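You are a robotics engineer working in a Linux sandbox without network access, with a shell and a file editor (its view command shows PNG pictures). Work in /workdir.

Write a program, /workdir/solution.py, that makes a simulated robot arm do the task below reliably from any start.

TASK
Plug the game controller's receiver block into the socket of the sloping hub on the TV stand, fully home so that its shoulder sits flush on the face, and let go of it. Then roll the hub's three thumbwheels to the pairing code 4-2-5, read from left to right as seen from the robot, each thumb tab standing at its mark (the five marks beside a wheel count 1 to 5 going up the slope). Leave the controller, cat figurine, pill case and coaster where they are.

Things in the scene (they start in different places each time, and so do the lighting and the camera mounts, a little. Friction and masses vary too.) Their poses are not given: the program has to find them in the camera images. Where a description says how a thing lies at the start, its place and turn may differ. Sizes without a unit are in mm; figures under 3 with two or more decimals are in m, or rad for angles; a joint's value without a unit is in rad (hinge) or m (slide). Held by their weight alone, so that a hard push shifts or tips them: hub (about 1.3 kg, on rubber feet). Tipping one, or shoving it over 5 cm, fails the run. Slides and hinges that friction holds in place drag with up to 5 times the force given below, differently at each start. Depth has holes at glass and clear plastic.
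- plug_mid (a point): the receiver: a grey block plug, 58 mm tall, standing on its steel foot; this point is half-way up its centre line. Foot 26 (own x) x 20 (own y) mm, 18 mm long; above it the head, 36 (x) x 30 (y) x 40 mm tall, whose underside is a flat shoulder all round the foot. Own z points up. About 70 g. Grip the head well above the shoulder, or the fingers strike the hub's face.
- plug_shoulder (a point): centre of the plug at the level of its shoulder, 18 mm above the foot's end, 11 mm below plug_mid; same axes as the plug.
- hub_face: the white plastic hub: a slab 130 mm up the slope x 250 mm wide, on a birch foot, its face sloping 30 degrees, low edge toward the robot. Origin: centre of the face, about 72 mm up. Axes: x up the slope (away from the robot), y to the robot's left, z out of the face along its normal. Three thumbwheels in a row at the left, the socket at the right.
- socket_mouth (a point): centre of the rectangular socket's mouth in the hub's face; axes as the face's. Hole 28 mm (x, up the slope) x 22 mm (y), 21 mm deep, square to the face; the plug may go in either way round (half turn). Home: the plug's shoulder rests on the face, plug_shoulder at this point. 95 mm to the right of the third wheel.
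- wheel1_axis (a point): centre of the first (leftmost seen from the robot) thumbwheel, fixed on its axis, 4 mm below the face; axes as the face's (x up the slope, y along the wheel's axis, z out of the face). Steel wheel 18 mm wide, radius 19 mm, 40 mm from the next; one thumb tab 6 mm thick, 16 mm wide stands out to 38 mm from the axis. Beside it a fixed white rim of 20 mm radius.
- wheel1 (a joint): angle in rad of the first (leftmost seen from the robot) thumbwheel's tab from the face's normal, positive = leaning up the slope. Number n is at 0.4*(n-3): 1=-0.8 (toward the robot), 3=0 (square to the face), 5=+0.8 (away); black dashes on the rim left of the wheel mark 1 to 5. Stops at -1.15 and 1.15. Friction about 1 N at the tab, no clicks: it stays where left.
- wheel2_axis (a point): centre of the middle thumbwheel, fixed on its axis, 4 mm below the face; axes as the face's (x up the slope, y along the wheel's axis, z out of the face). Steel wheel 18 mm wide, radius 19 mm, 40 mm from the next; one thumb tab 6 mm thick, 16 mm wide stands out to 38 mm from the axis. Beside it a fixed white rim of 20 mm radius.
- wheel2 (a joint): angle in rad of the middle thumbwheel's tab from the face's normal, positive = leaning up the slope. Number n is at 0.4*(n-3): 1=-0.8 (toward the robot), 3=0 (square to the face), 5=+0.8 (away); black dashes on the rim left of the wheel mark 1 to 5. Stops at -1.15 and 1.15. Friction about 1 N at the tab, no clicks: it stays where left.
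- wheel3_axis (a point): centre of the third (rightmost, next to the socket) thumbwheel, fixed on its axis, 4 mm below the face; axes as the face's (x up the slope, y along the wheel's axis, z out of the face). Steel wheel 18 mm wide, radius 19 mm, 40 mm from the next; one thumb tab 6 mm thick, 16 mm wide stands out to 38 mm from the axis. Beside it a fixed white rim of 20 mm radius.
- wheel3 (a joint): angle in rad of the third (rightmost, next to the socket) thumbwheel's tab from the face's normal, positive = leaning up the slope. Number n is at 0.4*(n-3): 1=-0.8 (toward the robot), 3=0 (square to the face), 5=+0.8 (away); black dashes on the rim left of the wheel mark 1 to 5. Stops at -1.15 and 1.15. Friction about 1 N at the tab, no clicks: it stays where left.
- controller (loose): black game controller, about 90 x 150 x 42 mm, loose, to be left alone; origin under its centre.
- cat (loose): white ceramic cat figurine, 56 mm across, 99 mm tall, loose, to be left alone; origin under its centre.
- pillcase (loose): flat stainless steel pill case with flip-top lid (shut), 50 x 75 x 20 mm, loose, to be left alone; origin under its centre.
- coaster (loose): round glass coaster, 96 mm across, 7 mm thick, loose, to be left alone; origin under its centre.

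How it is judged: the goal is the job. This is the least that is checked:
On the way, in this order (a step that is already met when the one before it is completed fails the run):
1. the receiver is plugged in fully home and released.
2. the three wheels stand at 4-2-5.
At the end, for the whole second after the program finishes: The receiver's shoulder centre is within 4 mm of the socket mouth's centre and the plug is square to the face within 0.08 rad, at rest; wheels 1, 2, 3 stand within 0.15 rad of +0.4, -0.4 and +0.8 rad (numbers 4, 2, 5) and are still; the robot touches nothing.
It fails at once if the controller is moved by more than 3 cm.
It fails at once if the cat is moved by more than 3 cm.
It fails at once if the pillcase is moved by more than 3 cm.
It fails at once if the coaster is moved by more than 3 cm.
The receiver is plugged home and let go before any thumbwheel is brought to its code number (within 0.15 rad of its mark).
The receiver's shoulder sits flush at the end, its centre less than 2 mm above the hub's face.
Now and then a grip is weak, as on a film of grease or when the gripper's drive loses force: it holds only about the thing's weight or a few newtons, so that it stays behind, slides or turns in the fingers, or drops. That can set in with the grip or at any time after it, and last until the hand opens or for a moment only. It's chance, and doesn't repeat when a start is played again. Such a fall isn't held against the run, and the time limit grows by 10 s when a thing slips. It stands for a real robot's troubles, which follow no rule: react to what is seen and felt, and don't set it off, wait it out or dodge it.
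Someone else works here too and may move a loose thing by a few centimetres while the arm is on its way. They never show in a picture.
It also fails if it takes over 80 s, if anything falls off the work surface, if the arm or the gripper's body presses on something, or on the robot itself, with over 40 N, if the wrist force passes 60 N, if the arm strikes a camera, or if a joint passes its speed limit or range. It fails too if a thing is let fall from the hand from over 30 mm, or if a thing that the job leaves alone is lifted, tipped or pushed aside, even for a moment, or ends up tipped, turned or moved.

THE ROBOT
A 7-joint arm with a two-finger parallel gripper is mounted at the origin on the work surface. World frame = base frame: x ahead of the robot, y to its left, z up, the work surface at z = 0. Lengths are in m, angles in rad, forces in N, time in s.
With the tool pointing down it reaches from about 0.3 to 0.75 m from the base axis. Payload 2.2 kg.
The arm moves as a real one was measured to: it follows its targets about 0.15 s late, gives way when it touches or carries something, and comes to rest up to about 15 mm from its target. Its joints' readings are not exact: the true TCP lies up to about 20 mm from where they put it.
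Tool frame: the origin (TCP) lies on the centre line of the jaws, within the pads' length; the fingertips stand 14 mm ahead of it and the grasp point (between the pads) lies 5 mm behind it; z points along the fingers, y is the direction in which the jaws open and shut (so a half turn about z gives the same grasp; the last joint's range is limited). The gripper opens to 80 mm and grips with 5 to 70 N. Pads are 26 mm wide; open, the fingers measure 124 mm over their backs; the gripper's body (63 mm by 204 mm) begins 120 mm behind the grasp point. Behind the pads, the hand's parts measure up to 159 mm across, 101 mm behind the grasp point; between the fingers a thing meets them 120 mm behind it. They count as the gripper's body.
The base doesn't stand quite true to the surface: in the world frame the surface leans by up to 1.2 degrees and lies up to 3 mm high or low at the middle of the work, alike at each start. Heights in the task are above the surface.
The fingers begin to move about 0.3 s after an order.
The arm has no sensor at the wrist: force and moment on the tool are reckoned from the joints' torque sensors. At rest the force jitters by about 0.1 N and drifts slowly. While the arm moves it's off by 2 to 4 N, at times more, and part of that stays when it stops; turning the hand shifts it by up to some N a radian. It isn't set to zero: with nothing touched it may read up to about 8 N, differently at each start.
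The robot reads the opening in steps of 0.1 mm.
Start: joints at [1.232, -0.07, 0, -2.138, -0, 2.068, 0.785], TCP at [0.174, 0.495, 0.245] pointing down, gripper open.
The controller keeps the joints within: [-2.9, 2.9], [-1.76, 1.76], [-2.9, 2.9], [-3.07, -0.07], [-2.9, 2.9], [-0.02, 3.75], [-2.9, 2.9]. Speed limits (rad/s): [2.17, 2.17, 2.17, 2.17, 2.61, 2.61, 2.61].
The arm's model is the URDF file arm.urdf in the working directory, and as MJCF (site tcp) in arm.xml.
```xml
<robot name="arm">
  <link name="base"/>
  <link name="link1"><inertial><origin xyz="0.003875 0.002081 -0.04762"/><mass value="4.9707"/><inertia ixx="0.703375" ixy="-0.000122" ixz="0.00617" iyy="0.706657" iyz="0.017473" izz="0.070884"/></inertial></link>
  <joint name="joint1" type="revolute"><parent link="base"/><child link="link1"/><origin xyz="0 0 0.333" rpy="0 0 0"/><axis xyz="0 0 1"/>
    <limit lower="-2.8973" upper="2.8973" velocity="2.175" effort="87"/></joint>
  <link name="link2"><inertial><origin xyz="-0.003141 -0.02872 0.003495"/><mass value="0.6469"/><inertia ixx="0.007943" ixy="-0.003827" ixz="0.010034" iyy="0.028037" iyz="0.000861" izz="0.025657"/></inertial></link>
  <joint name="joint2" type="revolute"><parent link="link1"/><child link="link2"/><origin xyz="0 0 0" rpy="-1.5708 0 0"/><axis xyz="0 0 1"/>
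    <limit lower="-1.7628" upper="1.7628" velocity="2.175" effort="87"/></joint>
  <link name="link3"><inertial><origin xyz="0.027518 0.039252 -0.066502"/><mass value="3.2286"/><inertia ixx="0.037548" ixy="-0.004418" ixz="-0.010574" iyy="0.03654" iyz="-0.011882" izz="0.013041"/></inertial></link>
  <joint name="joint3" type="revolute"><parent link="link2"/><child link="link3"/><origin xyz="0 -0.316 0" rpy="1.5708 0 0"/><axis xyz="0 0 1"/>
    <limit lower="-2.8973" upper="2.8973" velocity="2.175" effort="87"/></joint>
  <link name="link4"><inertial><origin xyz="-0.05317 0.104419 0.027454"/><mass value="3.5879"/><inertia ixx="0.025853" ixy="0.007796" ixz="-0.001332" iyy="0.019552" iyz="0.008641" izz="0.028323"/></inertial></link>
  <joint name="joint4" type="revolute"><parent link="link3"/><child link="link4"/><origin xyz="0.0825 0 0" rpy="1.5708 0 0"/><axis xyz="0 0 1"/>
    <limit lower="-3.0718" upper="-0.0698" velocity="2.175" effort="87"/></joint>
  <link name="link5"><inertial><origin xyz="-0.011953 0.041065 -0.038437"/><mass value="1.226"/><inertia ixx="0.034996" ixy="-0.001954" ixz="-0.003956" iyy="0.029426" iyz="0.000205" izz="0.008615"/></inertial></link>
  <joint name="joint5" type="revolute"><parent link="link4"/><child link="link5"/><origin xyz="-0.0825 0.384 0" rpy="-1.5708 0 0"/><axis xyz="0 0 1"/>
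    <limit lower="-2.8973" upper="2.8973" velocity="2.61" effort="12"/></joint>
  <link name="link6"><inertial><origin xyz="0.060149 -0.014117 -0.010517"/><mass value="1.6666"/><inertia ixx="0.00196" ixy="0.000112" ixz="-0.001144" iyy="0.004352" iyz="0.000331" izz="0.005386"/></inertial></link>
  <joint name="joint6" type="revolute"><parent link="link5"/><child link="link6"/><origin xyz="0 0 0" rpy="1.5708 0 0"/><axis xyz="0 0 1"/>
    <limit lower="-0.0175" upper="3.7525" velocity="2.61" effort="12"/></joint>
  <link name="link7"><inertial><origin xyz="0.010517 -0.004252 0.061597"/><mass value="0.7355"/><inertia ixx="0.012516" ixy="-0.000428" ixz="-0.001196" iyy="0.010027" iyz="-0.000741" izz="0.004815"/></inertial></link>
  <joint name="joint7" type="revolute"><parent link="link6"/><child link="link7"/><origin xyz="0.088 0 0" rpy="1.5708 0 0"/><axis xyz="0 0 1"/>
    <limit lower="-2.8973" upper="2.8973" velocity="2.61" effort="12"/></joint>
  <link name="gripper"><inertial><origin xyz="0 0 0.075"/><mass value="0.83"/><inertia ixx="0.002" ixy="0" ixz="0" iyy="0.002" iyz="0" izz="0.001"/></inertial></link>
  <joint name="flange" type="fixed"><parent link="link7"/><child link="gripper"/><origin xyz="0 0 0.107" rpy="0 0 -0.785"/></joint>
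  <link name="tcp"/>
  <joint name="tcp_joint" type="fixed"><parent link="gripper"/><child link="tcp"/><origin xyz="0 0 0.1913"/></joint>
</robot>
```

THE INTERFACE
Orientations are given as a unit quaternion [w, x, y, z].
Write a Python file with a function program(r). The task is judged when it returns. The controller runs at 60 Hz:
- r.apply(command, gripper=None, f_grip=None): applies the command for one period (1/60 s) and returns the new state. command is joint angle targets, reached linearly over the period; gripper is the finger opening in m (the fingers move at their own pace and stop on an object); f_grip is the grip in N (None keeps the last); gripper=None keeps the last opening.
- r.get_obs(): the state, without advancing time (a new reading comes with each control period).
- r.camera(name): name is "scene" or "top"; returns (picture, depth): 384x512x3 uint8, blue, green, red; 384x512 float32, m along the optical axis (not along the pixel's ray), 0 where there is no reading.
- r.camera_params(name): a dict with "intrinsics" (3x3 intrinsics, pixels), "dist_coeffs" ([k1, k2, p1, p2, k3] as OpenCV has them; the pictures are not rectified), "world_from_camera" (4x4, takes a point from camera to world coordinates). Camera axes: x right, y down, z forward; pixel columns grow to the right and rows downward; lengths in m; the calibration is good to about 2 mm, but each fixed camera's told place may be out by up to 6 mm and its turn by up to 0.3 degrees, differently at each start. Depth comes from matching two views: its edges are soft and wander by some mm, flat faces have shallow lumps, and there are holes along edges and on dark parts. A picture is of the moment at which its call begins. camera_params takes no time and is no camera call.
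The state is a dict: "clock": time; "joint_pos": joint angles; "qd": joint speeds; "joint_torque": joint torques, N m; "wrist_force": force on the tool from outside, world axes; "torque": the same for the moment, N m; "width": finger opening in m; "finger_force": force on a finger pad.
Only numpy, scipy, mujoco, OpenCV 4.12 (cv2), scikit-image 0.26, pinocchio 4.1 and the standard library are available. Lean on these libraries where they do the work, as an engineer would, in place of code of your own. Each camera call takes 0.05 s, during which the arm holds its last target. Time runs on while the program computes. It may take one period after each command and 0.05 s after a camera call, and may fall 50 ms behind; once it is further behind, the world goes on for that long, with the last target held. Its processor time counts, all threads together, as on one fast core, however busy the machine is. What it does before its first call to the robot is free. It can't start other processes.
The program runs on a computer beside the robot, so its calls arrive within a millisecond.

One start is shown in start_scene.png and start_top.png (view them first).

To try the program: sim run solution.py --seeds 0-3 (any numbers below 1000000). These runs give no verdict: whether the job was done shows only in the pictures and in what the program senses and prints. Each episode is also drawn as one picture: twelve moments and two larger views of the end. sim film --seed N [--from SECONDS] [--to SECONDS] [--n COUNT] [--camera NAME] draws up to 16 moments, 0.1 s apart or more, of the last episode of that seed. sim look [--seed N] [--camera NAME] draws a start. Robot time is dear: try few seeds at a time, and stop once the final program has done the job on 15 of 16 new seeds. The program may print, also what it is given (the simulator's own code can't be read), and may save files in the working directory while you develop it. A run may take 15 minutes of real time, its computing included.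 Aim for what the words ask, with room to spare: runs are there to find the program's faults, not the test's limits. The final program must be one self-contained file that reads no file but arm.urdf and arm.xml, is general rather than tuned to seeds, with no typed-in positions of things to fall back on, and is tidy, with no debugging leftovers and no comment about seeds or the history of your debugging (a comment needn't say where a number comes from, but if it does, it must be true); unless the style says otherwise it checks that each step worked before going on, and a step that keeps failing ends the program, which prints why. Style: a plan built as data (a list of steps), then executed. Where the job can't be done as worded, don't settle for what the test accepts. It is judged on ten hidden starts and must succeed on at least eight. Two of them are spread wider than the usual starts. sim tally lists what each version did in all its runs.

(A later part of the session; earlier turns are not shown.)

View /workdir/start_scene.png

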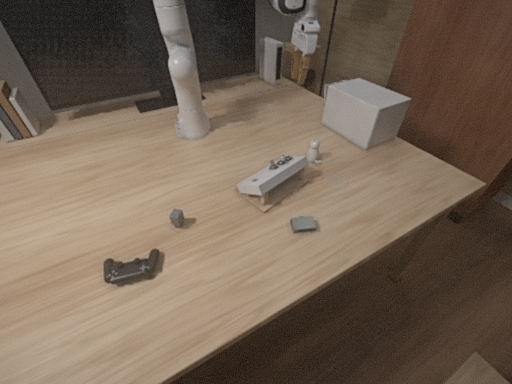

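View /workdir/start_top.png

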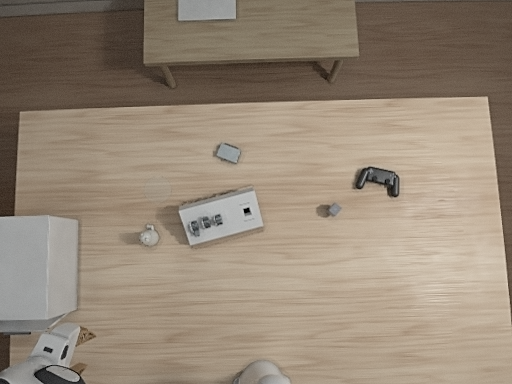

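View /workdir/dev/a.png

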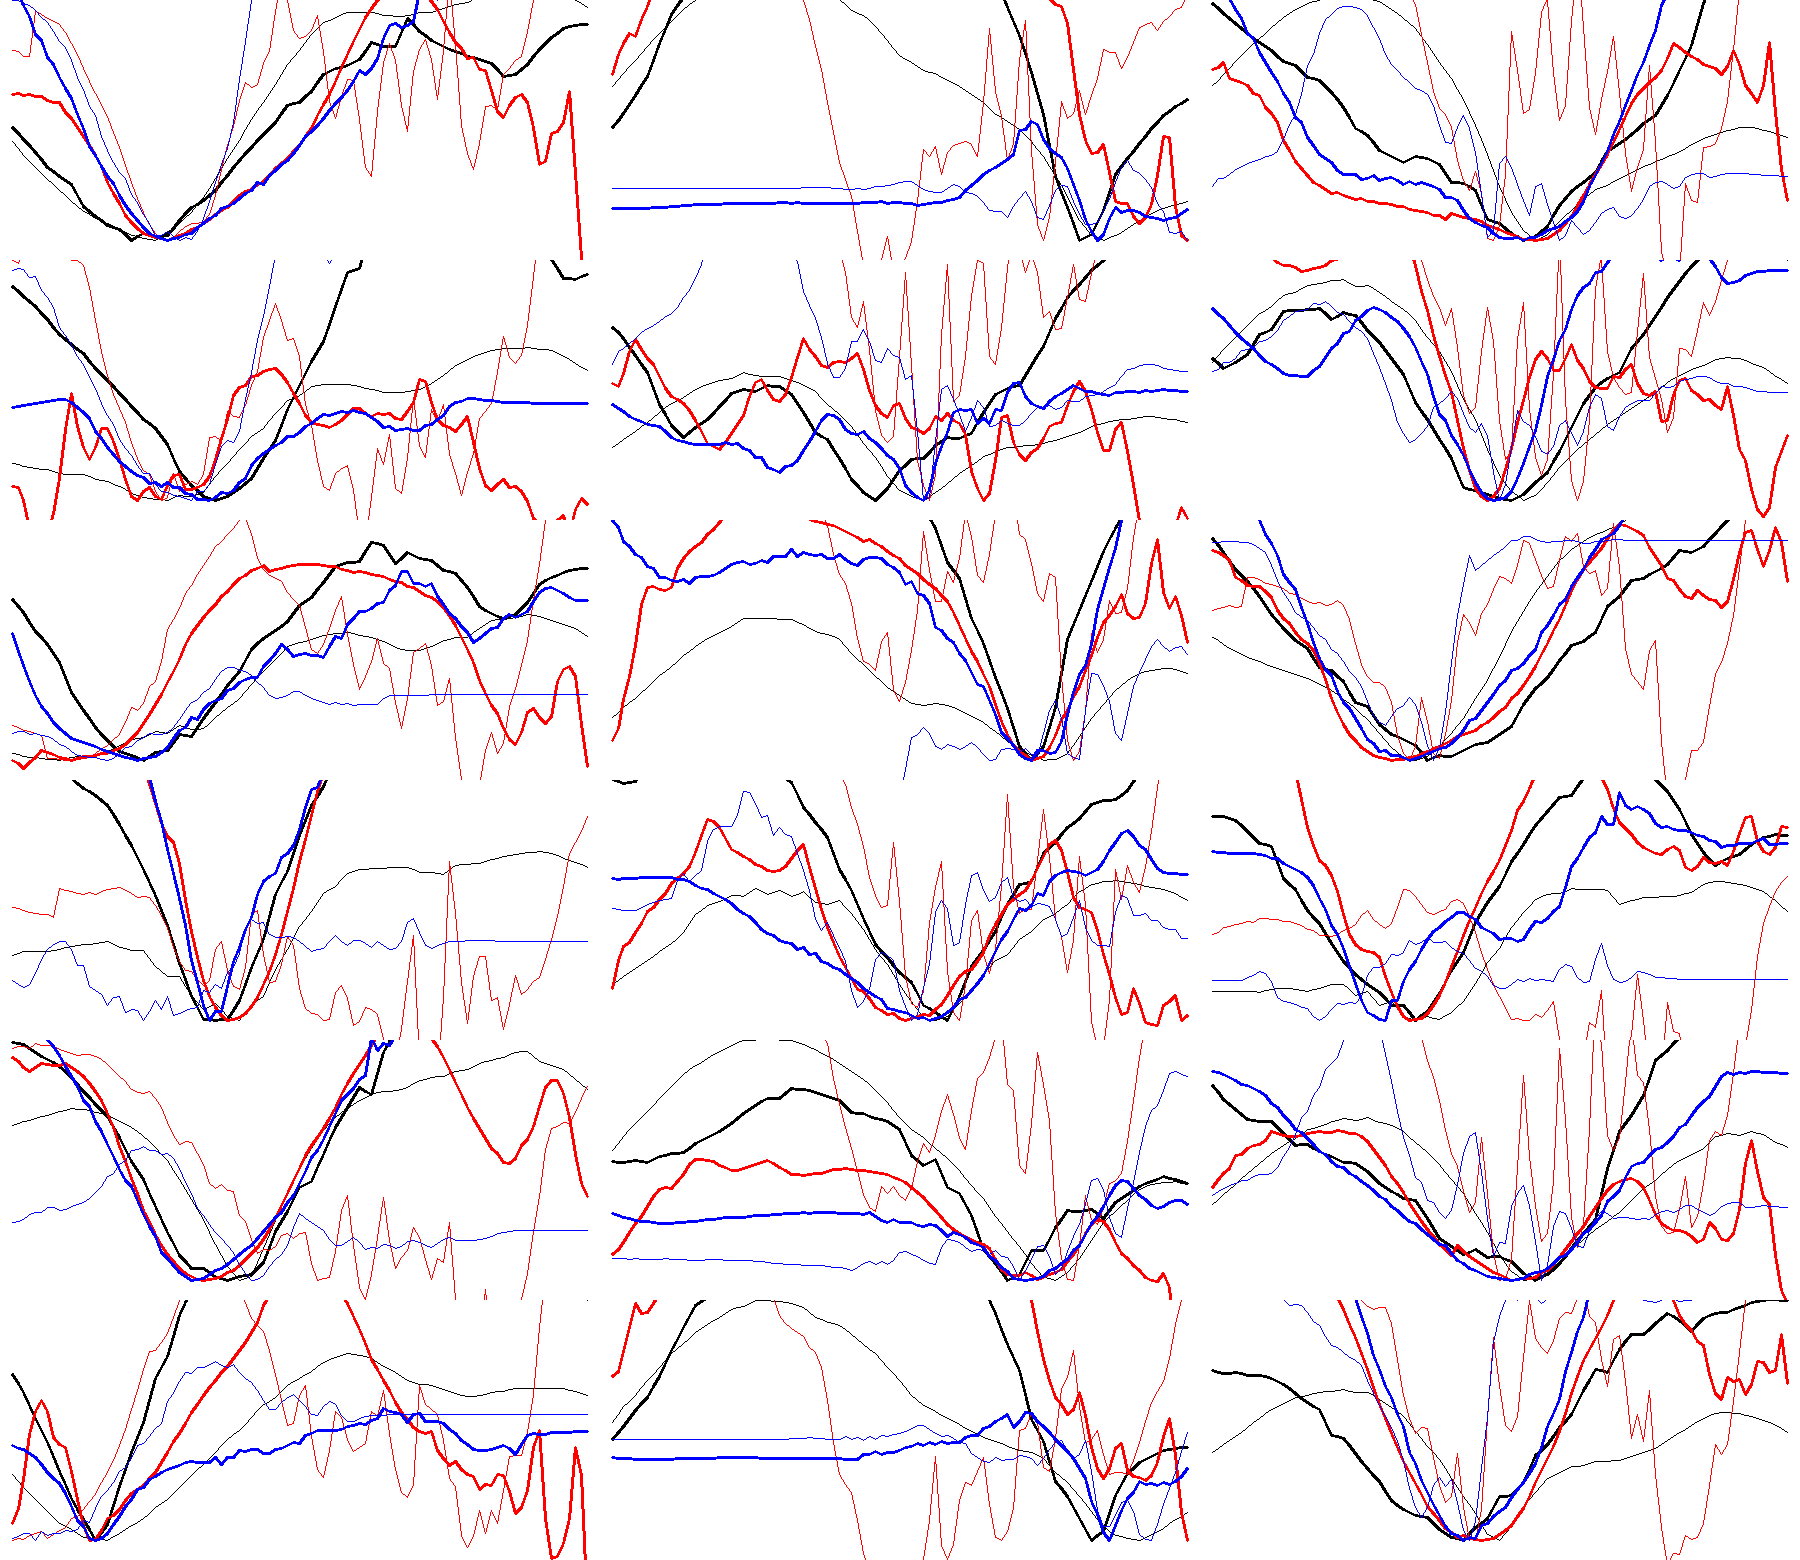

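```bash
cd /workdir; cat > dev/t6.py <<'E'
import sys;sys.path[:0]=['dev','.']
src=open('dev/t5.py').read();exec(src[:src.index('R=[]')])
import solution
s=open('solution.py').read();s=s[s.index('def plug_spots'):s.index('def find_plug')].replace('peaks & region & grey','peaks & region').replace('yield support, place, height[v, u]','print(support,place,round(height[v,u],3),tint[v,u],tint[v,u,0]/tint[v,u,2],wood)')
exec(s)
for k in range(6):
    j=Job(Fake(k));j.survey();print('hub',j.belief.x[Belief.HUB]);plug_spots(j.belief)
E
OMP_NUM_THREADS=1 python dev/t6.py
```

```text
hub [ 0.565 -0.031 -0.293]
table [ 0.636 -0.389] 0.039 [0.363 0.319 0.293] 1.2406135 [135.32  158.36  171.933]
table [ 0.63  -0.352] 0.04 [0.354 0.31  0.285] 1.2432556 [135.32  158.36  171.933]
table [ 0.482 -0.338] 0.059 [0.947 0.815 0.739] 1.2806958 [135.32  158.36  171.933]
hub [0.573 0.227 0.268]
table [ 0.631 -0.338] 0.042 [0.356 0.304 0.281] 1.2645117 [135.36  162.653 173.107]
table [ 0.626 -0.379] 0.041 [0.32  0.273 0.253] 1.2621468 [135.36  162.653 173.107]
table [ 0.363 -0.265] 0.059 [0.808 0.681 0.628] 1.2867051 [135.36  162.653 173.107]
hub [ 0.503  0.025 -0.246]
table [ 0.669 -0.405] 0.04 [0.315 0.268 0.243] 1.2943352 [120.873 142.467 154.533]
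table [ 0.663 -0.364] 0.041 [0.319 0.272 0.248] 1.2855955 [120.873 142.467 154.533]
table [ 0.534 -0.19 ] 0.055 [0.753 0.662 0.62 ] 1.2153057 [120.873 142.467 154.533]
hub [0.462 0.065 0.052]
table [ 0.672 -0.339] 0.037 [0.369 0.319 0.289] 1.2764175 [129.2   152.56  166.573]
table [ 0.665 -0.379] 0.036 [0.303 0.268 0.247] 1.2294474 [129.2   152.56  166.573]
table [ 0.658 -0.3  ] 0.033 [0.587 0.514 0.473] 1.2393531 [129.2   152.56  166.573]
table [ 0.538 -0.364] 0.058 [0.915 0.78  0.721] 1.2690822 [129.2   152.56  166.573]
hub [ 0.582  0.094 -0.256]
table [ 0.625 -0.383] 0.038 [0.337 0.295 0.276] 1.2217581 [140.24  167.26  179.993]
table [ 0.617 -0.428] 0.026 [0.503 0.452 0.433] 1.1619326 [140.24  167.26  179.993]
table [ 0.61  -0.354] 0.038 [0.349 0.309 0.291] 1.198774 [140.24  167.26  179.993]
hub [ 0.502  0.057 -0.132]
table [ 0.635 -0.387] 0.035 [0.45  0.401 0.369] 1.219334 [123.333 144.16  157.   ]
table [ 0.628 -0.379] 0.037 [0.339 0.295 0.266] 1.2770411 [123.333 144.16  157.   ]
table [ 0.613 -0.337] 0.039 [0.327 0.292 0.27 ] 1.207805 [123.333 144.16  157.   ]
table [ 0.303 -0.303] 0.057 [0.907 0.784 0.709] 1.2792264 [123.333 144.16  157.   ]
```

```bash
cd /workdir; cat > dev/ed.py <<'E'
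s=open('/workdir/solution.py').read()
def rep(a,b):
    global s
    assert s.count(a)==1,(a,s.count(a));s=s.replace(a,b)
def between(a,b,new):
    global s
    assert s.count(a)==1,(a,s.count(a));i=s.index(a);j=s.index(b,i);s=s[:i]+new+s[j:]
def done():open('/workdir/solution.py','w').write(s)
E
python - <<'E'
import sys;sys.path.insert(0,'dev');from ed import *
rep('''        """Middles and spans of short pieces of the edges that face the eye."""''','''        """Short pieces of the edges that face the eye: their middles, their spans, and which are outline."""''')
rep('''        edges = self.edges[count == 1 if outline_only else count >= 1]
''','''        shown = count == 1 if outline_only else count >= 1
        edges, outline = self.edges[shown], count[shown] == 1
''')
rep("span[which] / (pieces[which, None] + 1)\n","span[which] / (pieces[which, None] + 1), outline[which]\n")
rep("points, spans = (np.vstack(part) for part in zip(*parts))","points, spans, outline = (np.concatenate(part) for part in zip(*parts))")
rep("self.points, self.along = points[keep], along[keep]","self.points, self.along, self.outline = points[keep], along[keep], outline[keep]")
between('    def agreement(self):','\n\n# ------','''    def match(self):
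        """How many pieces lie where the model puts them, and how many should; a crease need not show."""
        agree = self.weight * np.exp(-(self.residual(self.belief.x) / 0.6) ** 2)
        return np.array([agree.sum(), np.where(self.outline, 1, self.weight).sum()])
''')
between("        return {body: np.array([sum(v.agreement()","\n    def refit","        return {body: sum((v.match() for v in views if v.body == body), np.zeros(2)) for body in radii}\n")
rep('''    grey = (tint[..., 0] > 0.45) & (tint[..., 0] > 1.12 * tint[..., 2])''','''    grey = (tint[..., 0] > 0.5) & (tint[..., 0] > 1.12 * tint[..., 2])''')
rep('''        peaks = (height == cv2.dilate(height, np.ones((11, 11)))) & (height > 0.025) & (height < 0.07)
        for v, u in np.argwhere(peaks & region & grey):
            window = np.s_[max(v - 8, 0):v + 9, max(u - 8, 0):u + 9]
''','''        height[dark] = 0
        peaks = (height == cv2.dilate(height, np.ones((11, 11)))) & (height > 0.025) & (height < 0.07)
        for v, u in np.argwhere(peaks & grey & ndimage.binary_closing(region)):
            window = np.s_[max(v - 8, 0):v + 9, max(u - 8, 0):u + 9]
''')
rep('''1.12 * tint[..., 2])
''','''1.12 * tint[..., 2])
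    dark = ndimage.binary_dilation(ndimage.binary_opening(tint[..., 0] < 0.42) & ~over_hub, iterations=3)
''')
rep("for support, place, height in list(plug_spots(belief)):","for support, place, height in sorted(plug_spots(belief), key=lambda spot: -spot[2])[:4]:")
rep('''belief.save()))
    quality, state''','''belief.save()))
        if fits[-1][0] > 0.6:
            break
    quality, state''')
rep('''        for prism, T in parts + [(part, self.hub @ pose(axle)) for axle in AXLES for part in (WHEEL, RIM)]:
''','''        parts += [(part, self.hub @ pose(axle)) for axle in AXLES for part in (WHEEL, RIM)]
        parts += [(part, belief.in_camera(name, body, belief.x))
                  for body in belief.bodies()[1:] for part in belief.shape(body)]
        for prism, T in parts:
''')
rep("stiffness = np.array([0, 0, 1, 0, 0.5, 0, 0])","stiffness = self.CENTRING")
rep("class Kinematics:\n","class Kinematics:\n    CENTRING = np.array([0, 0, 0.5, 0, 0.5, 0, 0])\n\n")
done()
E
sed -i '/for w,gl/d' dev/t5.py; OMP_NUM_THREADS=1 python dev/t5.py
cat > dev/t7.py <<'E'
import sys;sys.path[:0]=['dev','.']
src=open('dev/t5.py').read();exec(src[:src.index('R=[]')])
j=Job(Fake(0));a=j.arm;b=j.belief
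for W in([0,0,.5,0,.5,0,0],[0,0,.1,0,.5,0,0],[0,0,.05,0,1,0,0]):
  Kinematics.CENTRING=np.array(W);print(W)
  for hx,hy,yaw in((.42,.05,0),(.46,.065,.05),(.46,0,.35),(.46,.2,-.35),(.5,.025,-.25),(.57,.23,.27),(.57,.23,-.35),(.62,0,.35)):
    b.x[b.HUB]=hx,hy,yaw;H=b.frame('hub');q=None;o=[]
    for T in [pose(SOCKET+(0,0,.074)),pose(SOCKET+(0,0,.026)),pose(AXLES[2]+(-.045,0,.04)),pose(AXLES[1]+(.01,0,.08)),pose(AXLES[0]+(-.045,0,.07)),pose(AXLES[0]+(-.05,0,.035),(0,-.2,0))]:
        T=H@T@DOWN
        q=a.solve(T,np.array([0,.2,0,-2.2,0,2.4,.78]) if q is None else q);o.append('[%5.2f %5.2f %5.2f %5.2f]%s'%(*q[[1,2,3,4]],'X' if abs(twist(b.hand(q),T)).max()>2e-3 else ' '))
    print(*o)
E
python dev/t7.py
```

View /workdir/dev/a.png

```text
tabs at -0.61, +0.80, +0.15 0.9770858287811279
[('table', array([ 0.612, -0.427]), np.float64(0.02560513300743513)), ('table', array([ 0.597, -0.313]), np.float64(0.03120706713433207)), ('table', array([ 0.482, -0.338]), np.float64(0.05928900975892045))]
True 0.4133908748626709 [ 0.483 -0.343  0.018] [-0.   -0.    1.54] {'plug': array([39.603, 58.906])}
(0.03, 0.07, True) 0.14699363708496094 [-0.616  0.412 -0.001 -2.047 -0.002  2.447  1.772] [-0.418 -0.242  0.231 -2.878 -0.115  3.152  1.014]
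tabs at -0.45, +0.04, +0.04 0.7560958862304688
[('table', array([ 0.639, -0.381]), np.float64(0.03494247756729233)), ('table', array([ 0.643, -0.333]), np.float64(0.03646361360456834)), ('table', array([ 0.363, -0.265]), np.float64(0.058940462274851446))]
True 0.41336512565612793 [ 0.362 -0.268  0.018] [ 0.    -0.     1.543] {'plug': array([48.814, 59.816])}
(0.03, 0.07, True) 0.11280536651611328 [-0.637  0.092  0.    -2.553  0.002  2.633  1.746] [ 0.409 -0.062 -0.138 -2.691  0.252  3.147  0.536]
tabs at -0.70, +0.58, -0.37 0.8842308521270752
[('table', array([ 0.665, -0.331]), np.float64(0.03280690539391332)), ('table', array([ 0.534, -0.19 ]), np.float64(0.05526329895717717))]
True 0.42609596252441406 [ 0.531 -0.188  0.018] [-0.     0.     0.533] {'plug': array([36.154, 56.378])}
(0.03, 0.07, True) 0.15201544761657715 [-0.342  0.346  0.001 -2.161  0.003  2.497 -0.095] None
tabs at -0.37, +0.17, -0.43 2.0718419551849365
[('table', array([ 0.683, -0.382]), np.float64(0.03364237473397257)), ('table', array([ 0.675, -0.306]), np.float64(0.03242412584250295)), ('table', array([ 0.538, -0.364]), np.float64(0.05849782687699767))]
True 1.6687266826629639 [ 0.537 -0.37   0.018] [-0.     0.     0.418] {'plug': array([33.736, 56.829])}
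(0.03, 0.07, True) 0.1485891342163086 [-0.601  0.554 -0.001 -1.804 -0.003  2.352 -0.234] None
tabs at -0.28, +0.55, +0.12 1.080275535583496
[('table', array([ 0.638, -0.38 ]), np.float64(0.03398918397265782)), ('table', array([ 0.611, -0.334]), np.float64(0.0332992088642374)), ('table', array([ 0.617, -0.43 ]), np.float64(0.02638301761313537)), ('table', array([ 0.504, -0.357]), np.float64(0.05919279788199988))]
True 0.5708389282226562 [ 0.503 -0.36   0.018] [-0.     0.     2.202] {'plug': array([41.173, 59.445])}
(0.03, 0.07, True) 0.14159846305847168 [-0.619  0.478 -0.001 -1.942 -0.003  2.41   1.106] [-0.561 -0.251  0.636 -2.809 -0.397  3.088  1.529]
tabs at -0.82, +0.87, -0.04 1.0179269313812256
[('table', array([ 0.615, -0.311]), np.float64(0.03202131445509507)), ('table', array([ 0.303, -0.303]), np.float64(0.05713919228057836))]
True 0.4604678153991699 [ 0.305 -0.304  0.018] [-0.     0.     2.013] {'plug': array([36.845, 57.345])}
(0.03, 0.07, True) 0.1748971939086914 [-0.781  0.039 -0.001 -2.624 -0.008  2.655  1.134] None
[0, 0, 0.5, 0, 0.5, 0, 0]
[-0.72 -0.09 -3.01  0.04]X [-0.28 -0.26 -3.01 -0.06]X [-0.64  0.24 -3.01 -0.07]X [-0.57  0.30 -3.01 -0.14]X [-0.62  0.47 -3.01 -0.19]X [-0.68  1.42 -3.01 -0.24]X
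[-0.40 -0.19 -3.01  0.06]X [-0.12 -0.36 -2.98 -0.30]  [-0.17  0.33 -3.01  0.32]X [-0.39  0.37 -3.00 -0.14]  [-0.40  0.68 -3.01 -0.14]X [-0.72  1.65 -3.01 -0.38]X
[-0.36 -0.76 -2.86  0.47]  [-0.34 -1.39 -2.82  0.30]  [-0.37 -0.99 -3.01  0.11]X [-0.50 -0.36 -3.01  0.15]X [-1.21 -0.13 -3.01  0.07]X [-1.70 -0.14 -3.01  0.15]X
[-0.49  0.64 -2.96 -0.42]  [-0.41  1.12 -2.92 -0.36]  [-0.41  1.52 -2.75 -0.30]  [-0.07  0.08 -2.53 -0.89]  [ 0.06 -0.06 -2.46 -0.94]  [ 0.18 -0.21 -2.44 -1.29]X
[-0.34  0.30 -3.00 -0.09]  [-0.10  0.78 -2.92  0.36]  [-0.31  1.30 -2.96 -0.18]  [-0.29  0.74 -2.81 -0.45]  [-0.35  1.16 -2.85 -0.34]  [-0.73  1.69 -2.88 -0.41] 
[ 0.03  0.05 -2.61  0.19]  [ 0.20  0.10 -2.53 -0.01]  [ 0.19 -0.49 -2.64  0.23]  [ 0.06 -0.15 -2.49 -0.70]  [ 0.09 -0.19 -2.51 -1.17]  [ 0.22  0.42 -2.40 -2.22]X
[-0.05  0.07 -2.55 -0.98]  [ 0.10 -0.14 -2.48 -1.14]  [ 0.23 -0.31 -2.34 -0.97]  [ 0.20 -0.22 -2.20 -0.76]  [ 0.31 -0.34 -2.15 -0.73]  [ 0.61 -0.93 -2.20 -0.65] 
[ 0.15  0.24 -2.33  0.83]  [ 0.39  0.76 -2.31  0.28]  [ 0.32  0.98 -2.60 -0.16]  [ 0.22  1.44 -2.57 -0.16]  [ 0.18  1.38 -2.73 -0.46]  [ 0.29  0.22 -2.76 -0.44]X
[0, 0, 0.1, 0, 0.5, 0, 0]
[-0.72 -0.11 -3.01  0.01]X [-0.28 -0.27 -3.01 -0.01]X [-0.64  0.25 -3.01 -0.01]X [-0.58  0.34 -3.01 -0.03]X [-0.63  0.52 -3.01 -0.04]X [-0.60  1.43 -3.01 -0.06]X
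[-0.40 -0.20 -3.01  0.01]X [-0.14 -0.54 -2.99 -0.07]  [-0.20  0.52 -3.01  0.07]X [-0.39  0.41 -3.01 -0.03]  [-0.40  0.70 -3.01 -0.03]X [-0.57  1.73 -3.01 -0.12]X
[-0.42 -0.96 -2.87  0.09]  [-0.36 -1.45 -2.82  0.07]  [-0.36 -1.01 -3.01  0.02]X [-0.50 -0.40 -3.01  0.03]X [-1.24 -0.16 -3.01  0.02]X [-1.70 -0.12 -3.01  0.15]X
[-0.54  0.83 -2.97 -0.09]  [-0.44  1.22 -2.93 -0.08]  [-0.47  1.57 -2.76 -0.07]  [-0.44  1.42 -2.59 -0.07]  [-0.50  1.70 -2.54 -0.01]  [-0.75  1.86 -2.56 -0.02] 
[-0.34  0.32 -3.01 -0.02]  [-0.13  0.92 -2.93  0.05]  [-0.29  1.34 -2.96 -0.05]  [-0.34  0.93 -2.83 -0.08]  [-0.37  1.24 -2.86 -0.08]  [-0.65  1.77 -2.90 -0.11] 
[ 0.03  0.20 -2.61  0.15]  [ 0.20  0.10 -2.53 -0.00]  [ 0.19 -0.58 -2.65  0.05]  [ 0.14 -1.16 -2.53 -0.07]  [ 0.23 -1.17 -2.63  0.02]  [ 0.44 -0.79 -2.67  0.14] 
[-0.06  0.41 -2.56 -0.95]  [ 0.12 -0.64 -2.49 -1.07]  [ 0.51 -1.12 -2.42 -0.03]  [ 0.45 -1.14 -2.24 -0.09]  [ 0.53 -1.00 -2.20 -0.09]  [ 0.81 -1.08 -2.24 -0.02] 
[ 0.33  1.11 -2.39  0.07]  [ 0.43  0.83 -2.32  0.04]  [ 0.32  1.00 -2.61 -0.03]  [ 0.20  1.47 -2.58 -0.03]  [ 0.18  1.52 -2.75 -0.08]  [ 0.35  0.71 -2.78 -0.18]X
[0, 0, 0.05, 0, 1, 0, 0]
[-0.72 -0.11 -3.01  0.00]X [-0.28 -0.27 -3.01 -0.00]X [-0.64  0.26 -3.01 -0.00]X [-0.58  0.35 -3.01 -0.01]X [-0.63  0.53 -3.01 -0.01]X [-0.58  1.43 -3.01 -0.01]X
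[-0.40 -0.20 -3.01  0.00]X [-0.14 -0.57 -2.99 -0.02]  [-0.21  0.55 -3.01  0.02]X [-0.39  0.42 -3.01 -0.01]  [-0.40  0.71 -3.01 -0.01]X [-0.52  1.77 -3.01 -0.04]X
[-0.43 -0.99 -2.87  0.02]  [-0.36 -1.46 -2.82  0.02]  [-0.36 -1.01 -3.01  0.01]X [-0.50 -0.41 -3.01  0.01]X [-1.24 -0.17 -3.01  0.00]X [-1.70 -0.23 -3.01  0.07]X
[-0.55  0.87 -2.97 -0.02]  [-0.44  1.24 -2.93 -0.02]  [-0.48  1.58 -2.76 -0.02]  [-0.46  1.43 -2.59 -0.02]  [-0.50  1.70 -2.54 -0.00]  [-0.75  1.87 -2.56 -0.01] 
[-0.34  0.33 -3.01 -0.01]  [-0.13  0.94 -2.93  0.01]  [-0.29  1.35 -2.96 -0.01]  [-0.34  0.96 -2.83 -0.02]  [-0.38  1.26 -2.86 -0.02]  [-0.63  1.80 -2.90 -0.03] 
[ 0.03  0.42 -2.61  0.08]  [ 0.20  0.10 -2.53 -0.00]  [ 0.19 -0.60 -2.65  0.01]  [ 0.15 -1.18 -2.53 -0.01]  [ 0.23 -1.18 -2.63  0.01]  [ 0.47 -0.88 -2.67  0.03] 
[-0.40  1.46 -2.63 -0.02]  [-0.41  1.84 -2.59 -0.01]  [-0.52  2.02 -2.42  0.01]  [-0.50  1.96 -2.24  0.03]  [-0.57  2.09 -2.20  0.04]  [-0.82  2.06 -2.24  0.01] 
[ 0.35  1.12 -2.39  0.01]  [ 0.43  0.83 -2.32  0.01]  [ 0.32  1.01 -2.61 -0.01]  [ 0.20  1.47 -2.58 -0.01]  [ 0.18  1.54 -2.75 -0.02]  [ 0.40  0.87 -2.79 -0.04]X
```

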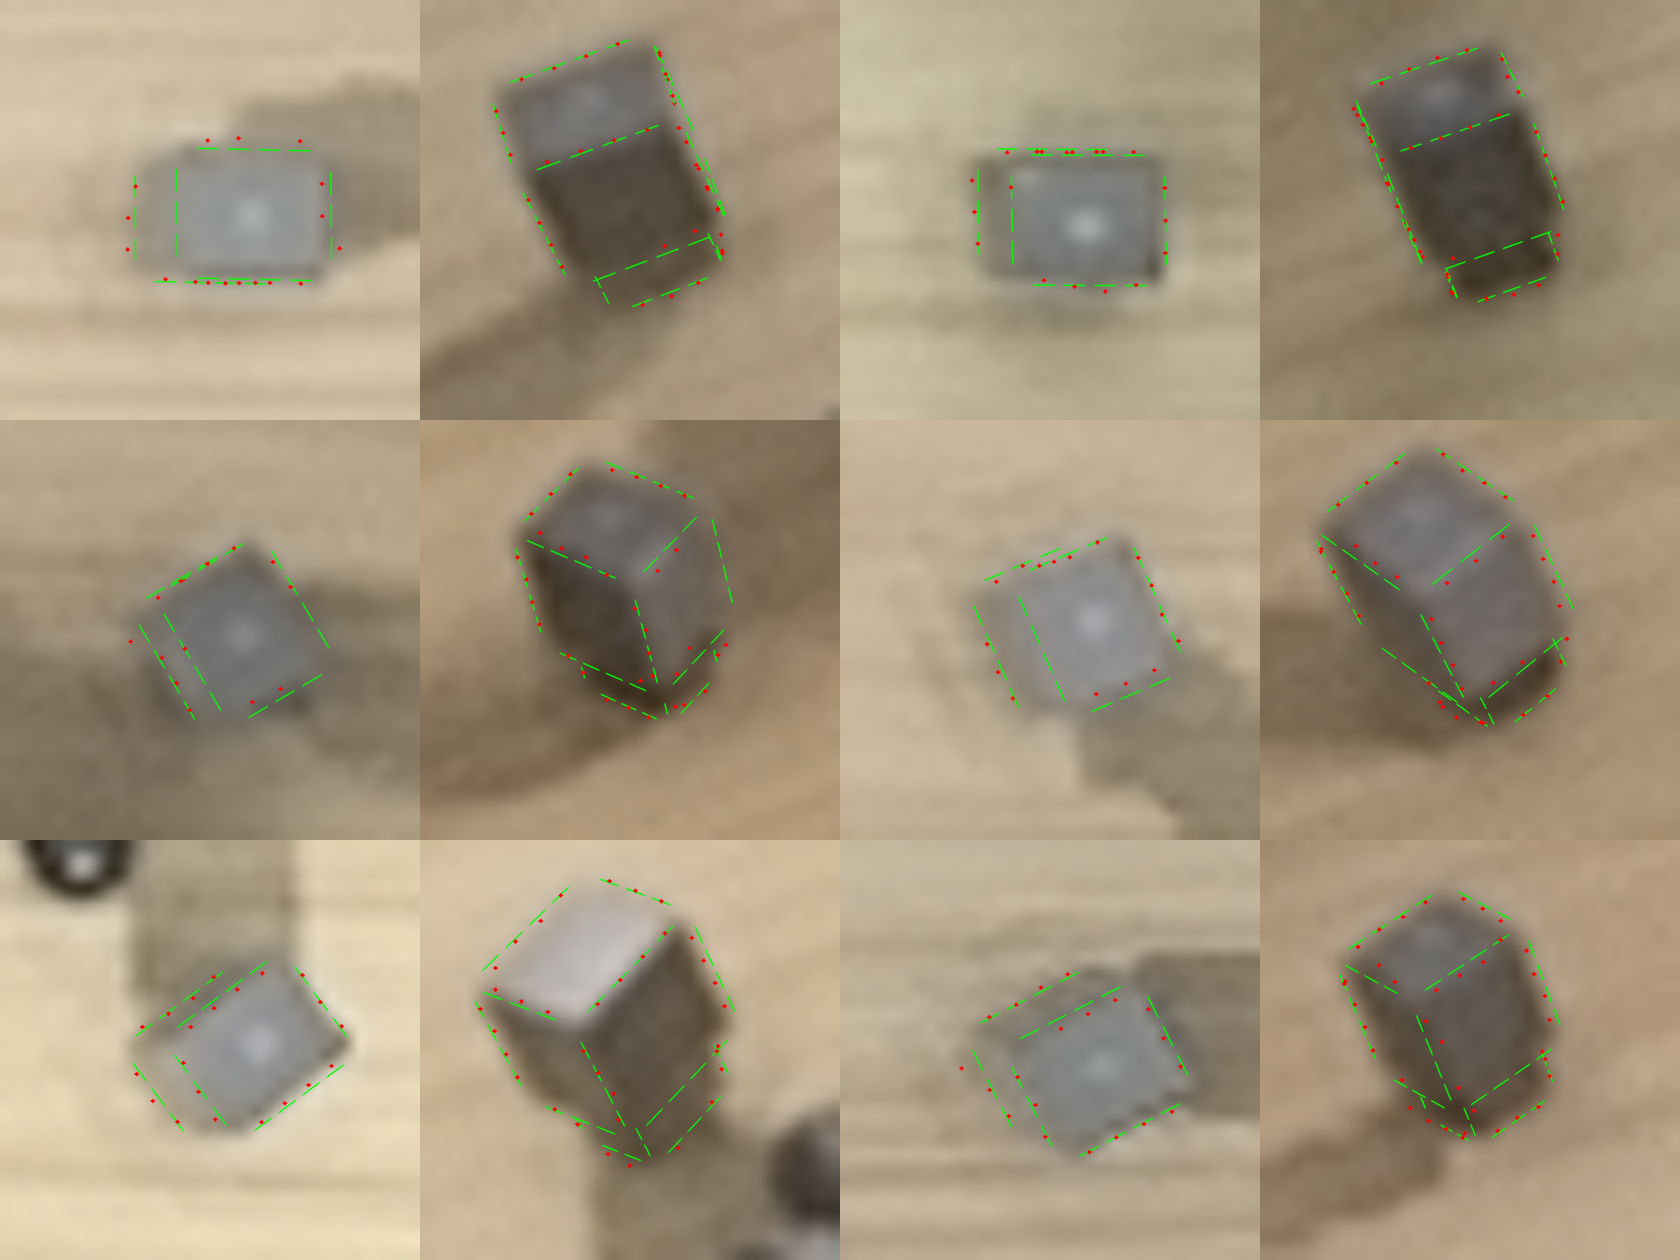

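```bash
cd /workdir; python - <<'E'
import sys;sys.path.insert(0,'dev');from ed import *
rep('''        height[dark] = 0
        peaks = (height == cv2.dilate(height, np.ones((11, 11)))) & (height > 0.025) & (height < 0.07)
''','''        peaks = (height == cv2.dilate(height, np.ones((5, 5)))) & (height > 0.025) & (height < 0.07)
        height[dark] = 0
        peaks &= height == cv2.dilate(height, np.ones((11, 11)))
''')
rep("peaks & grey & ndimage","peaks & grey & ~dark & ndimage")
rep("& ~over_hub, iterations=3)","& ~over_hub, iterations=2)")
between('def pusher(','\n\nclass Job','''def pusher(angle, way, lean):
    """The tool, in a wheel's frame, when the side of the shut fingers touches a tab to push it a way (+1 or -1)."""
    sin, cos = np.sin(way * (angle - lean)), np.cos(angle - lean)
    for tips in TAB_REACH * cos + TAB_HALF * sin - np.arange(8, 0, -0.25) * MM:
        radius = (tips - TAB_HALF * sin) / cos if sin > 0 else TAB_REACH
        side = radius * sin - TAB_HALF * cos
        tool = pose(turn=(0, lean, 0)) @ pose((way * (side - HALF_PAD), 0, tips + TIP)) @ DOWN
        lowest = carry(tool, (HALF_PAD, 0, TIP))[2] + AXLES[0][2]
        if lowest > 3.5 * MM and np.hypot(tips, min(side, 0)) > 23 * MM:      # clear of the face and the wheel
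            break
    return tool
''')
rep("CENTRING = np.array([0, 0, 0.5, 0, 0.5, 0, 0])","CENTRING = np.array([0, 0, 0.5, 0, 0.2, 0, 0])")
rep('''        self.grasp = None
''','''        self.lean = None            # of the hand at the hub, from the face's normal toward upright
        self.grasp = None
''')
rep('''        for quarter, pitch in product(range(4), (0, 0.85, -0.85, 1.05, -1.05, 2.3, -2.3)):
            width = (36 if quarter % 2 else 30) * MM
            height = HEAD_HEIGHT / 2 if pitch else self.GRIP_HEIGHT
''','''        for quarter, pitch in product(range(4), (self.lean, 0.85, -0.85, 1.05, -1.05, 2.3, -2.3)):
            width, ready = (36 if quarter % 2 else 30) * MM, pitch == self.lean and quarter % 2 == 0
            height = self.GRIP_HEIGHT if pitch == self.lean else HEAD_HEIGHT / 2
''')
rep("cost = (3 * abs(pitch) + 2 * (quarter % 2)","cost = (3 * abs(pitch) + 2 * (not ready)")
rep("width + spare, not (pitch or quarter % 2))","width + spare, ready)")
rep("GRIP_HEIGHT = 26 * MM","GRIP_HEIGHT = 27 * MM")
between('    def stand_back(','\n    # -- the steps','''    def at_hub(self, place, lean=None):
        return self.belief.frame("hub") @ pose(place, (0, self.lean if lean is None else lean, 0)) @ DOWN

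    def choose_lean(self):
        """The cameras see more of a hand along the face's normal, but near the base the arm cannot fold so far."""
        places = [SOCKET + (0, 0, 0.075)] + [axle + (-0.045, 0, 0.065) for axle in AXLES]
        for lean in (0.1, 0.18, 0.26, 0.34, 0.42):
            postures = [self.arm.posture(self.at_hub(place, lean)) for place in places]
            if all(q is not None and q[3] > -2.9 and q[5] < 3.0 for q in postures):
                break
        return lean

    def go_to_lookout(self, bearing):
        """Hold the hand where both cameras see the fingers well, and measure it."""
        lookout = pose(turn=(0, 0, np.clip(bearing, -1.0, 0.9))) @ pose((0.55, 0, 0.2), (0, -0.45, 0)) @ DOWN
        self.arm.swing(lookout, self.TRAVEL_HEIGHT, 0.6)
        self.arm.settle(5 * MM)
        self.look()
''')
between("            turn = np.clip(bearing + (aside","            self.note_clutter()","            self.go_to_lookout(bearing + (aside if bearing < 0.2 else -aside))\n")
rep('''        self.note_clutter()
        found =''','''        self.note_clutter()
        self.lean = self.choose_lean()
        found =''')
rep('''        return "tabs at " +''','''        return f"hub at {np.round(self.belief.x[Belief.HUB], 3)}, tabs at " +''')
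rep("arm.move(self.stand_back())","arm.move(self.at_hub(SOCKET + (0, 0, 0.085)))")
rep('''            top = belief.frame("hub") @ pose(SOCKET + (0, 0, offset[2] + HEAD_HEIGHT + TIP + 6 * MM)) @ DOWN
''','''            corner = carry(pose(turn=(0, self.lean, 0)) @ DOWN, (HALF_PAD, 0, TIP))     # it touches first
            top = self.at_hub(SOCKET + (0, 0, offset[2] + HEAD_HEIGHT + 6 * MM) - corner)
''')
rep("press = Press(arm, top[:3, 2])",'press = Press(arm, -belief.frame("hub")[:3, 2])')
between('    def roll(self','\n\ndef mark','''    def roll(self, wheel):
        """Push a tab along its arc to its mark with the shut fingers' side, then read it."""
        arm, goal, start = self.arm, MARKS[wheel], self.tabs[wheel]
        way = 1 if goal > start else -1
        axle = self.belief.frame("hub") @ pose(AXLES[wheel])

        def touching(angle, back=0.0):
            return axle @ pose((-way * back, 0, 0)) @ pusher(angle, way, self.lean)

        def above(T):
            return T @ pose((0, 0, ((inv(axle) @ T)[2, 3] - 0.068) / np.cos(self.lean)))

        first = np.clip(start - way * 0.08, -1.1, 1.1)
        behind = touching(first, 9 * MM)
        if np.linalg.norm((arm.aim - behind)[:3, 3]) > 0.21:
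            arm.swing(above(behind), self.TRAVEL_HEIGHT)
        else:
            arm.move(above(behind), speed=0.2)
        arm.settle(3 * MM, 0.5)
        try:
            arm.move(behind, speed=0.08, force_limit=12.0)
            arm.settle(1.5 * MM, 0.6)
            arm.move(*map(touching, np.linspace(first, goal - way * 0.12, 10)), speed=0.04, force_limit=20.0)
            arm.move(touching(goal), speed=0.01, force_limit=20.0)
            if arm.settle(0.6 * MM, 1.5) < 2 * MM:
                self.pushed[wheel].add(way)
        finally:
            clear = nudged(arm.aim, np.r_[axle[:3, :3] @ (-way * 7 * MM, 0, 3 * MM), 0, 0, 0])
            arm.move(clear, speed=0.05)
            arm.move(above(clear), speed=0.15)
            arm.settle(4 * MM)
            self.look(hub=True)
            self.tabs[wheel] = read_tab(self.belief, wheel, self.tabs)
        if not self.wheel_set(wheel):
            raise StepFailed(f"the tab reads {self.tabs[wheel]:+.2f} rad, not {goal:+.2f}")
        return f"tab reads {self.tabs[wheel]:+.2f} rad"

    def wheel_set(self, wheel):
        """A tab pushed to its mark from both sides is there more surely than the cameras can tell."""
        return abs(self.tabs[wheel] - MARKS[wheel]) < (0.25 if len(self.pushed[wheel]) == 2 else 0.1)

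    def inspect(self):
        """With the hand out of the way, read all the tabs again."""
        hub = self.belief.frame("hub")
        self.go_to_lookout(np.arctan2(hub[1, 3], hub[0, 3]) - 0.4)
        for wheel in range(3):
            self.tabs[wheel] = read_tab(self.belief, wheel, self.tabs)
        readings = "tabs at " + ", ".join(f"{angle:+.2f}" for angle in self.tabs)
        if not all(map(self.wheel_set, range(3))):
            raise StepFailed(readings)
        return readings
''')
between('def mark(','# ----------','')
rep('''DOWN = np.diag([1.0, -1, -1, 1])
''','''DOWN = np.diag([1.0, -1, -1, 1])
CODE = (4, 2, 5)
MARKS = [0.4 * (number - 3) for number in CODE]
''')
between('    Step("wheel 3 to 5"',']\n\n\ndef program','''    Step("roll wheel 3", Job.roll, (2,), skip_if=Job.wheel_set),
    Step("roll wheel 2", Job.roll, (1,), skip_if=Job.wheel_set),
    Step("roll wheel 1", Job.roll, (0,), skip_if=Job.wheel_set),
    Step("inspect", Job.inspect, retry_from="roll wheel 3"),
''')
rep("step.skip_if(job)","step.skip_if(job, *step.arguments)")
rep('''belief.shape(body)]
        for prism, T in parts:''','''belief.shape(body) + PALM * (body == "hand")]
        for prism, T in parts:''')
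done()
E
sed -i 's/,j.arm.posture(j.stand_back())/,j.lean/' dev/t5.py;OMP_NUM_THREADS=1 python dev/t5.py
cat > dev/t7.py <<'E'
import sys;sys.path[:0]=['dev','.']
src=open('dev/t5.py').read();exec(src[:src.index('R=[]')])
j=Job(Fake(0));a=j.arm;b=j.belief
for hx,hy,yaw in((.40,.05,0),(.43,.05,.3),(.46,.065,.05),(.46,0,.35),(.46,.2,-.35),(.5,.025,-.25),(.57,.23,.27),(.57,.23,-.35),(.62,0,.35),(.65,.25,-.45)):
    b.x[b.HUB]=hx,hy,yaw;j.lean=j.choose_lean();q=None;o=[]
    for T in [SOCKET+(0,0,.074),SOCKET+(0,0,.026),AXLES[2]+(-.045,0,.04),AXLES[1]+(.04,0,.03),AXLES[0]+(-.045,0,.07),AXLES[0]+(-.05,0,.025)]:
        T=j.at_hub(T)
        q=a.posture(T) if q is None else a.solve(T,q);o.append('[%5.2f %5.2f %5.2f %5.2f]%s'%(*q[[2,3,4,5]],'X' if abs(twist(b.hand(q),T)).max()>2e-3 else ' '))
    print(j.lean,*o)
E
python dev/t7.py
```

```text
hub at [ 0.565 -0.031 -0.293], tabs at -0.61, +0.80, +0.15 1.169081211090088
[('table', array([ 0.605, -0.317]), np.float64(0.031615450293762615)), ('table', array([ 0.482, -0.338]), np.float64(0.05928900975892045))]
True 0.5593066215515137 [ 0.483 -0.343  0.018] [-0.   -0.    1.54] {'plug': array([39.603, 58.906])}
(0.03, 0.07, True) 0.1828141212463379 [-0.706  0.479  0.038 -1.914  0.162  2.267  1.604] 0.18
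hub at [0.573 0.227 0.268], tabs at -0.45, +0.04, +0.04 0.9669580459594727
[('table', array([ 0.363, -0.265]), np.float64(0.058940462274851446))]
True 0.5730299949645996 [ 0.362 -0.268  0.018] [ 0.    -0.     1.543] {'plug': array([48.814, 59.816])}
(0.03, 0.07, True) 0.14420485496520996 [-0.718  0.152  0.022 -2.437  0.218  2.453  1.51 ] 0.18
hub at [ 0.503  0.025 -0.246], tabs at -0.70, +0.58, -0.37 1.1907577514648438
[('table', array([ 0.534, -0.19 ]), np.float64(0.05526329895717717))]
True 0.5024681091308594 [ 0.531 -0.188  0.018] [-0.     0.     0.533] {'plug': array([36.154, 56.378])}
(0.03, 0.07, True) 0.17723846435546875 [-0.258  0.418 -0.033 -2.017 -0.155  2.297  0.07 ] 0.18
hub at [0.462 0.065 0.052], tabs at -0.37, +0.17, -0.43 2.649751901626587
[('table', array([ 0.68 , -0.383]), np.float64(0.03364237473397257)), ('table', array([ 0.672, -0.305]), np.float64(0.03242412584250295)), ('table', array([ 0.538, -0.364]), np.float64(0.05849782687699767))]
True 1.9156503677368164 [ 0.537 -0.37   0.018] [-0.     0.     0.418] {'plug': array([33.736, 56.829])}
(0.03, 0.07, True) 0.16288280487060547 [-0.81   0.489  0.136 -1.98   0.446  2.567  2.45 ] 0.34
hub at [ 0.582  0.095 -0.255], tabs at -0.28, +0.55, +0.12 1.0635461807250977
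[('table', array([ 0.618, -0.429]), np.float64(0.02638301761313537)), ('table', array([ 0.504, -0.357]), np.float64(0.05919279788199988))]
True 0.4828965663909912 [ 0.503 -0.36   0.018] [-0.     0.     2.202] {'plug': array([41.173, 59.445])}
(0.03, 0.07, True) 0.1339411735534668 [-0.638  0.538  0.007 -1.816  0.031  2.249  1.072] 0.1
hub at [ 0.502  0.057 -0.132], tabs at -0.82, +0.87, -0.04 0.8966290950775146
[('table', array([ 0.303, -0.303]), np.float64(0.05713919228057836))]
True 0.5107965469360352 [ 0.305 -0.304  0.018] [-0.     0.     2.013] {'plug': array([36.845, 57.345])}
(0.03, 0.07, True) 0.17314600944519043 [-0.814  0.131  0.007 -2.451  0.076  2.402  1.041] 0.18
0.42 [-0.00 -2.88  0.01  2.50]  [-0.00 -2.85  0.02  2.67]  [ 0.01 -2.97 -0.03  2.71]  [ 0.01 -2.69 -0.04  2.59]  [ 0.02 -2.93 -0.07  2.60]  [ 0.02 -2.90 -0.10  2.77] 
0.42 [-0.01 -2.71  0.07  2.52]  [-0.01 -2.67  0.08  2.65]  [-0.01 -2.89  0.04  2.72]  [-0.00 -2.65  0.01  2.60]  [ 0.00 -2.94 -0.00  2.61]  [ 0.00 -2.91 -0.01  2.78] 
0.34 [-0.01 -2.77  0.04  2.64]  [-0.01 -2.72  0.05  2.78]  [ 0.02 -2.86 -0.07  2.84]  [ 0.01 -2.58 -0.08  2.69]  [ 0.03 -2.83 -0.13  2.72]  [ 0.02 -2.79 -0.20  2.87] 
0.42 [-0.01 -2.57  0.09  2.50]  [ 0.00 -2.53  0.11  2.61]  [-0.01 -2.80  0.09  2.71]  [-0.00 -2.59  0.05  2.58]  [-0.01 -2.90  0.03  2.61]  [-0.01 -2.87  0.05  2.78] 
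0.1 [ 0.18 -2.89 -0.60  2.75]  [ 0.13 -2.81 -0.94  2.85]  [ 0.02 -2.65 -0.93  2.72]  [-0.03 -2.42 -0.75  2.66]  [-0.02 -2.45 -0.75  2.58]  [-0.08 -2.42 -0.85  2.67] 
0.18 [ 0.05 -2.86 -0.13  2.88]  [ 0.06 -2.80 -0.26  3.02]  [ 0.10 -2.81 -0.67  3.00]  [-0.00 -2.54 -0.44  2.85]  [ 0.07 -2.72 -0.58  2.84]  [-0.03 -2.65 -0.82  2.93] 
0.18 [ 0.00 -2.46  0.03  2.84]  [ 0.01 -2.39  0.03  2.93]  [-0.06 -2.51 -0.24  2.99]  [-0.04 -2.22 -0.17  2.81]  [-0.04 -2.48 -0.36  2.88]  [-0.13 -2.43 -0.38  2.97] 
0.1 [ 0.02 -2.53 -0.71  2.72]  [-0.06 -2.47 -0.84  2.80]  [-0.11 -2.33 -0.78  2.71]  [-0.12 -2.06 -0.56  2.62]  [-0.11 -2.12 -0.62  2.56]  [-0.16 -2.09 -0.64  2.65] 
0.18 [ 0.05 -2.24  0.38  2.68]  [ 0.10 -2.18  0.37  2.76]  [ 0.09 -2.46  0.49  2.91]  [ 0.05 -2.27  0.25  2.81]  [-0.00 -2.61  0.35  2.93]  [ 0.12 -2.55  0.43  3.02] 
0.1 [-0.07 -2.25 -0.63  2.61]  [-0.13 -2.20 -0.66  2.70]  [-0.15 -2.01 -0.58  2.60]  [-0.14 -1.69 -0.43  2.47]  [-0.14 -1.74 -0.47  2.43]  [-0.16 -1.71 -0.46  2.50]
```

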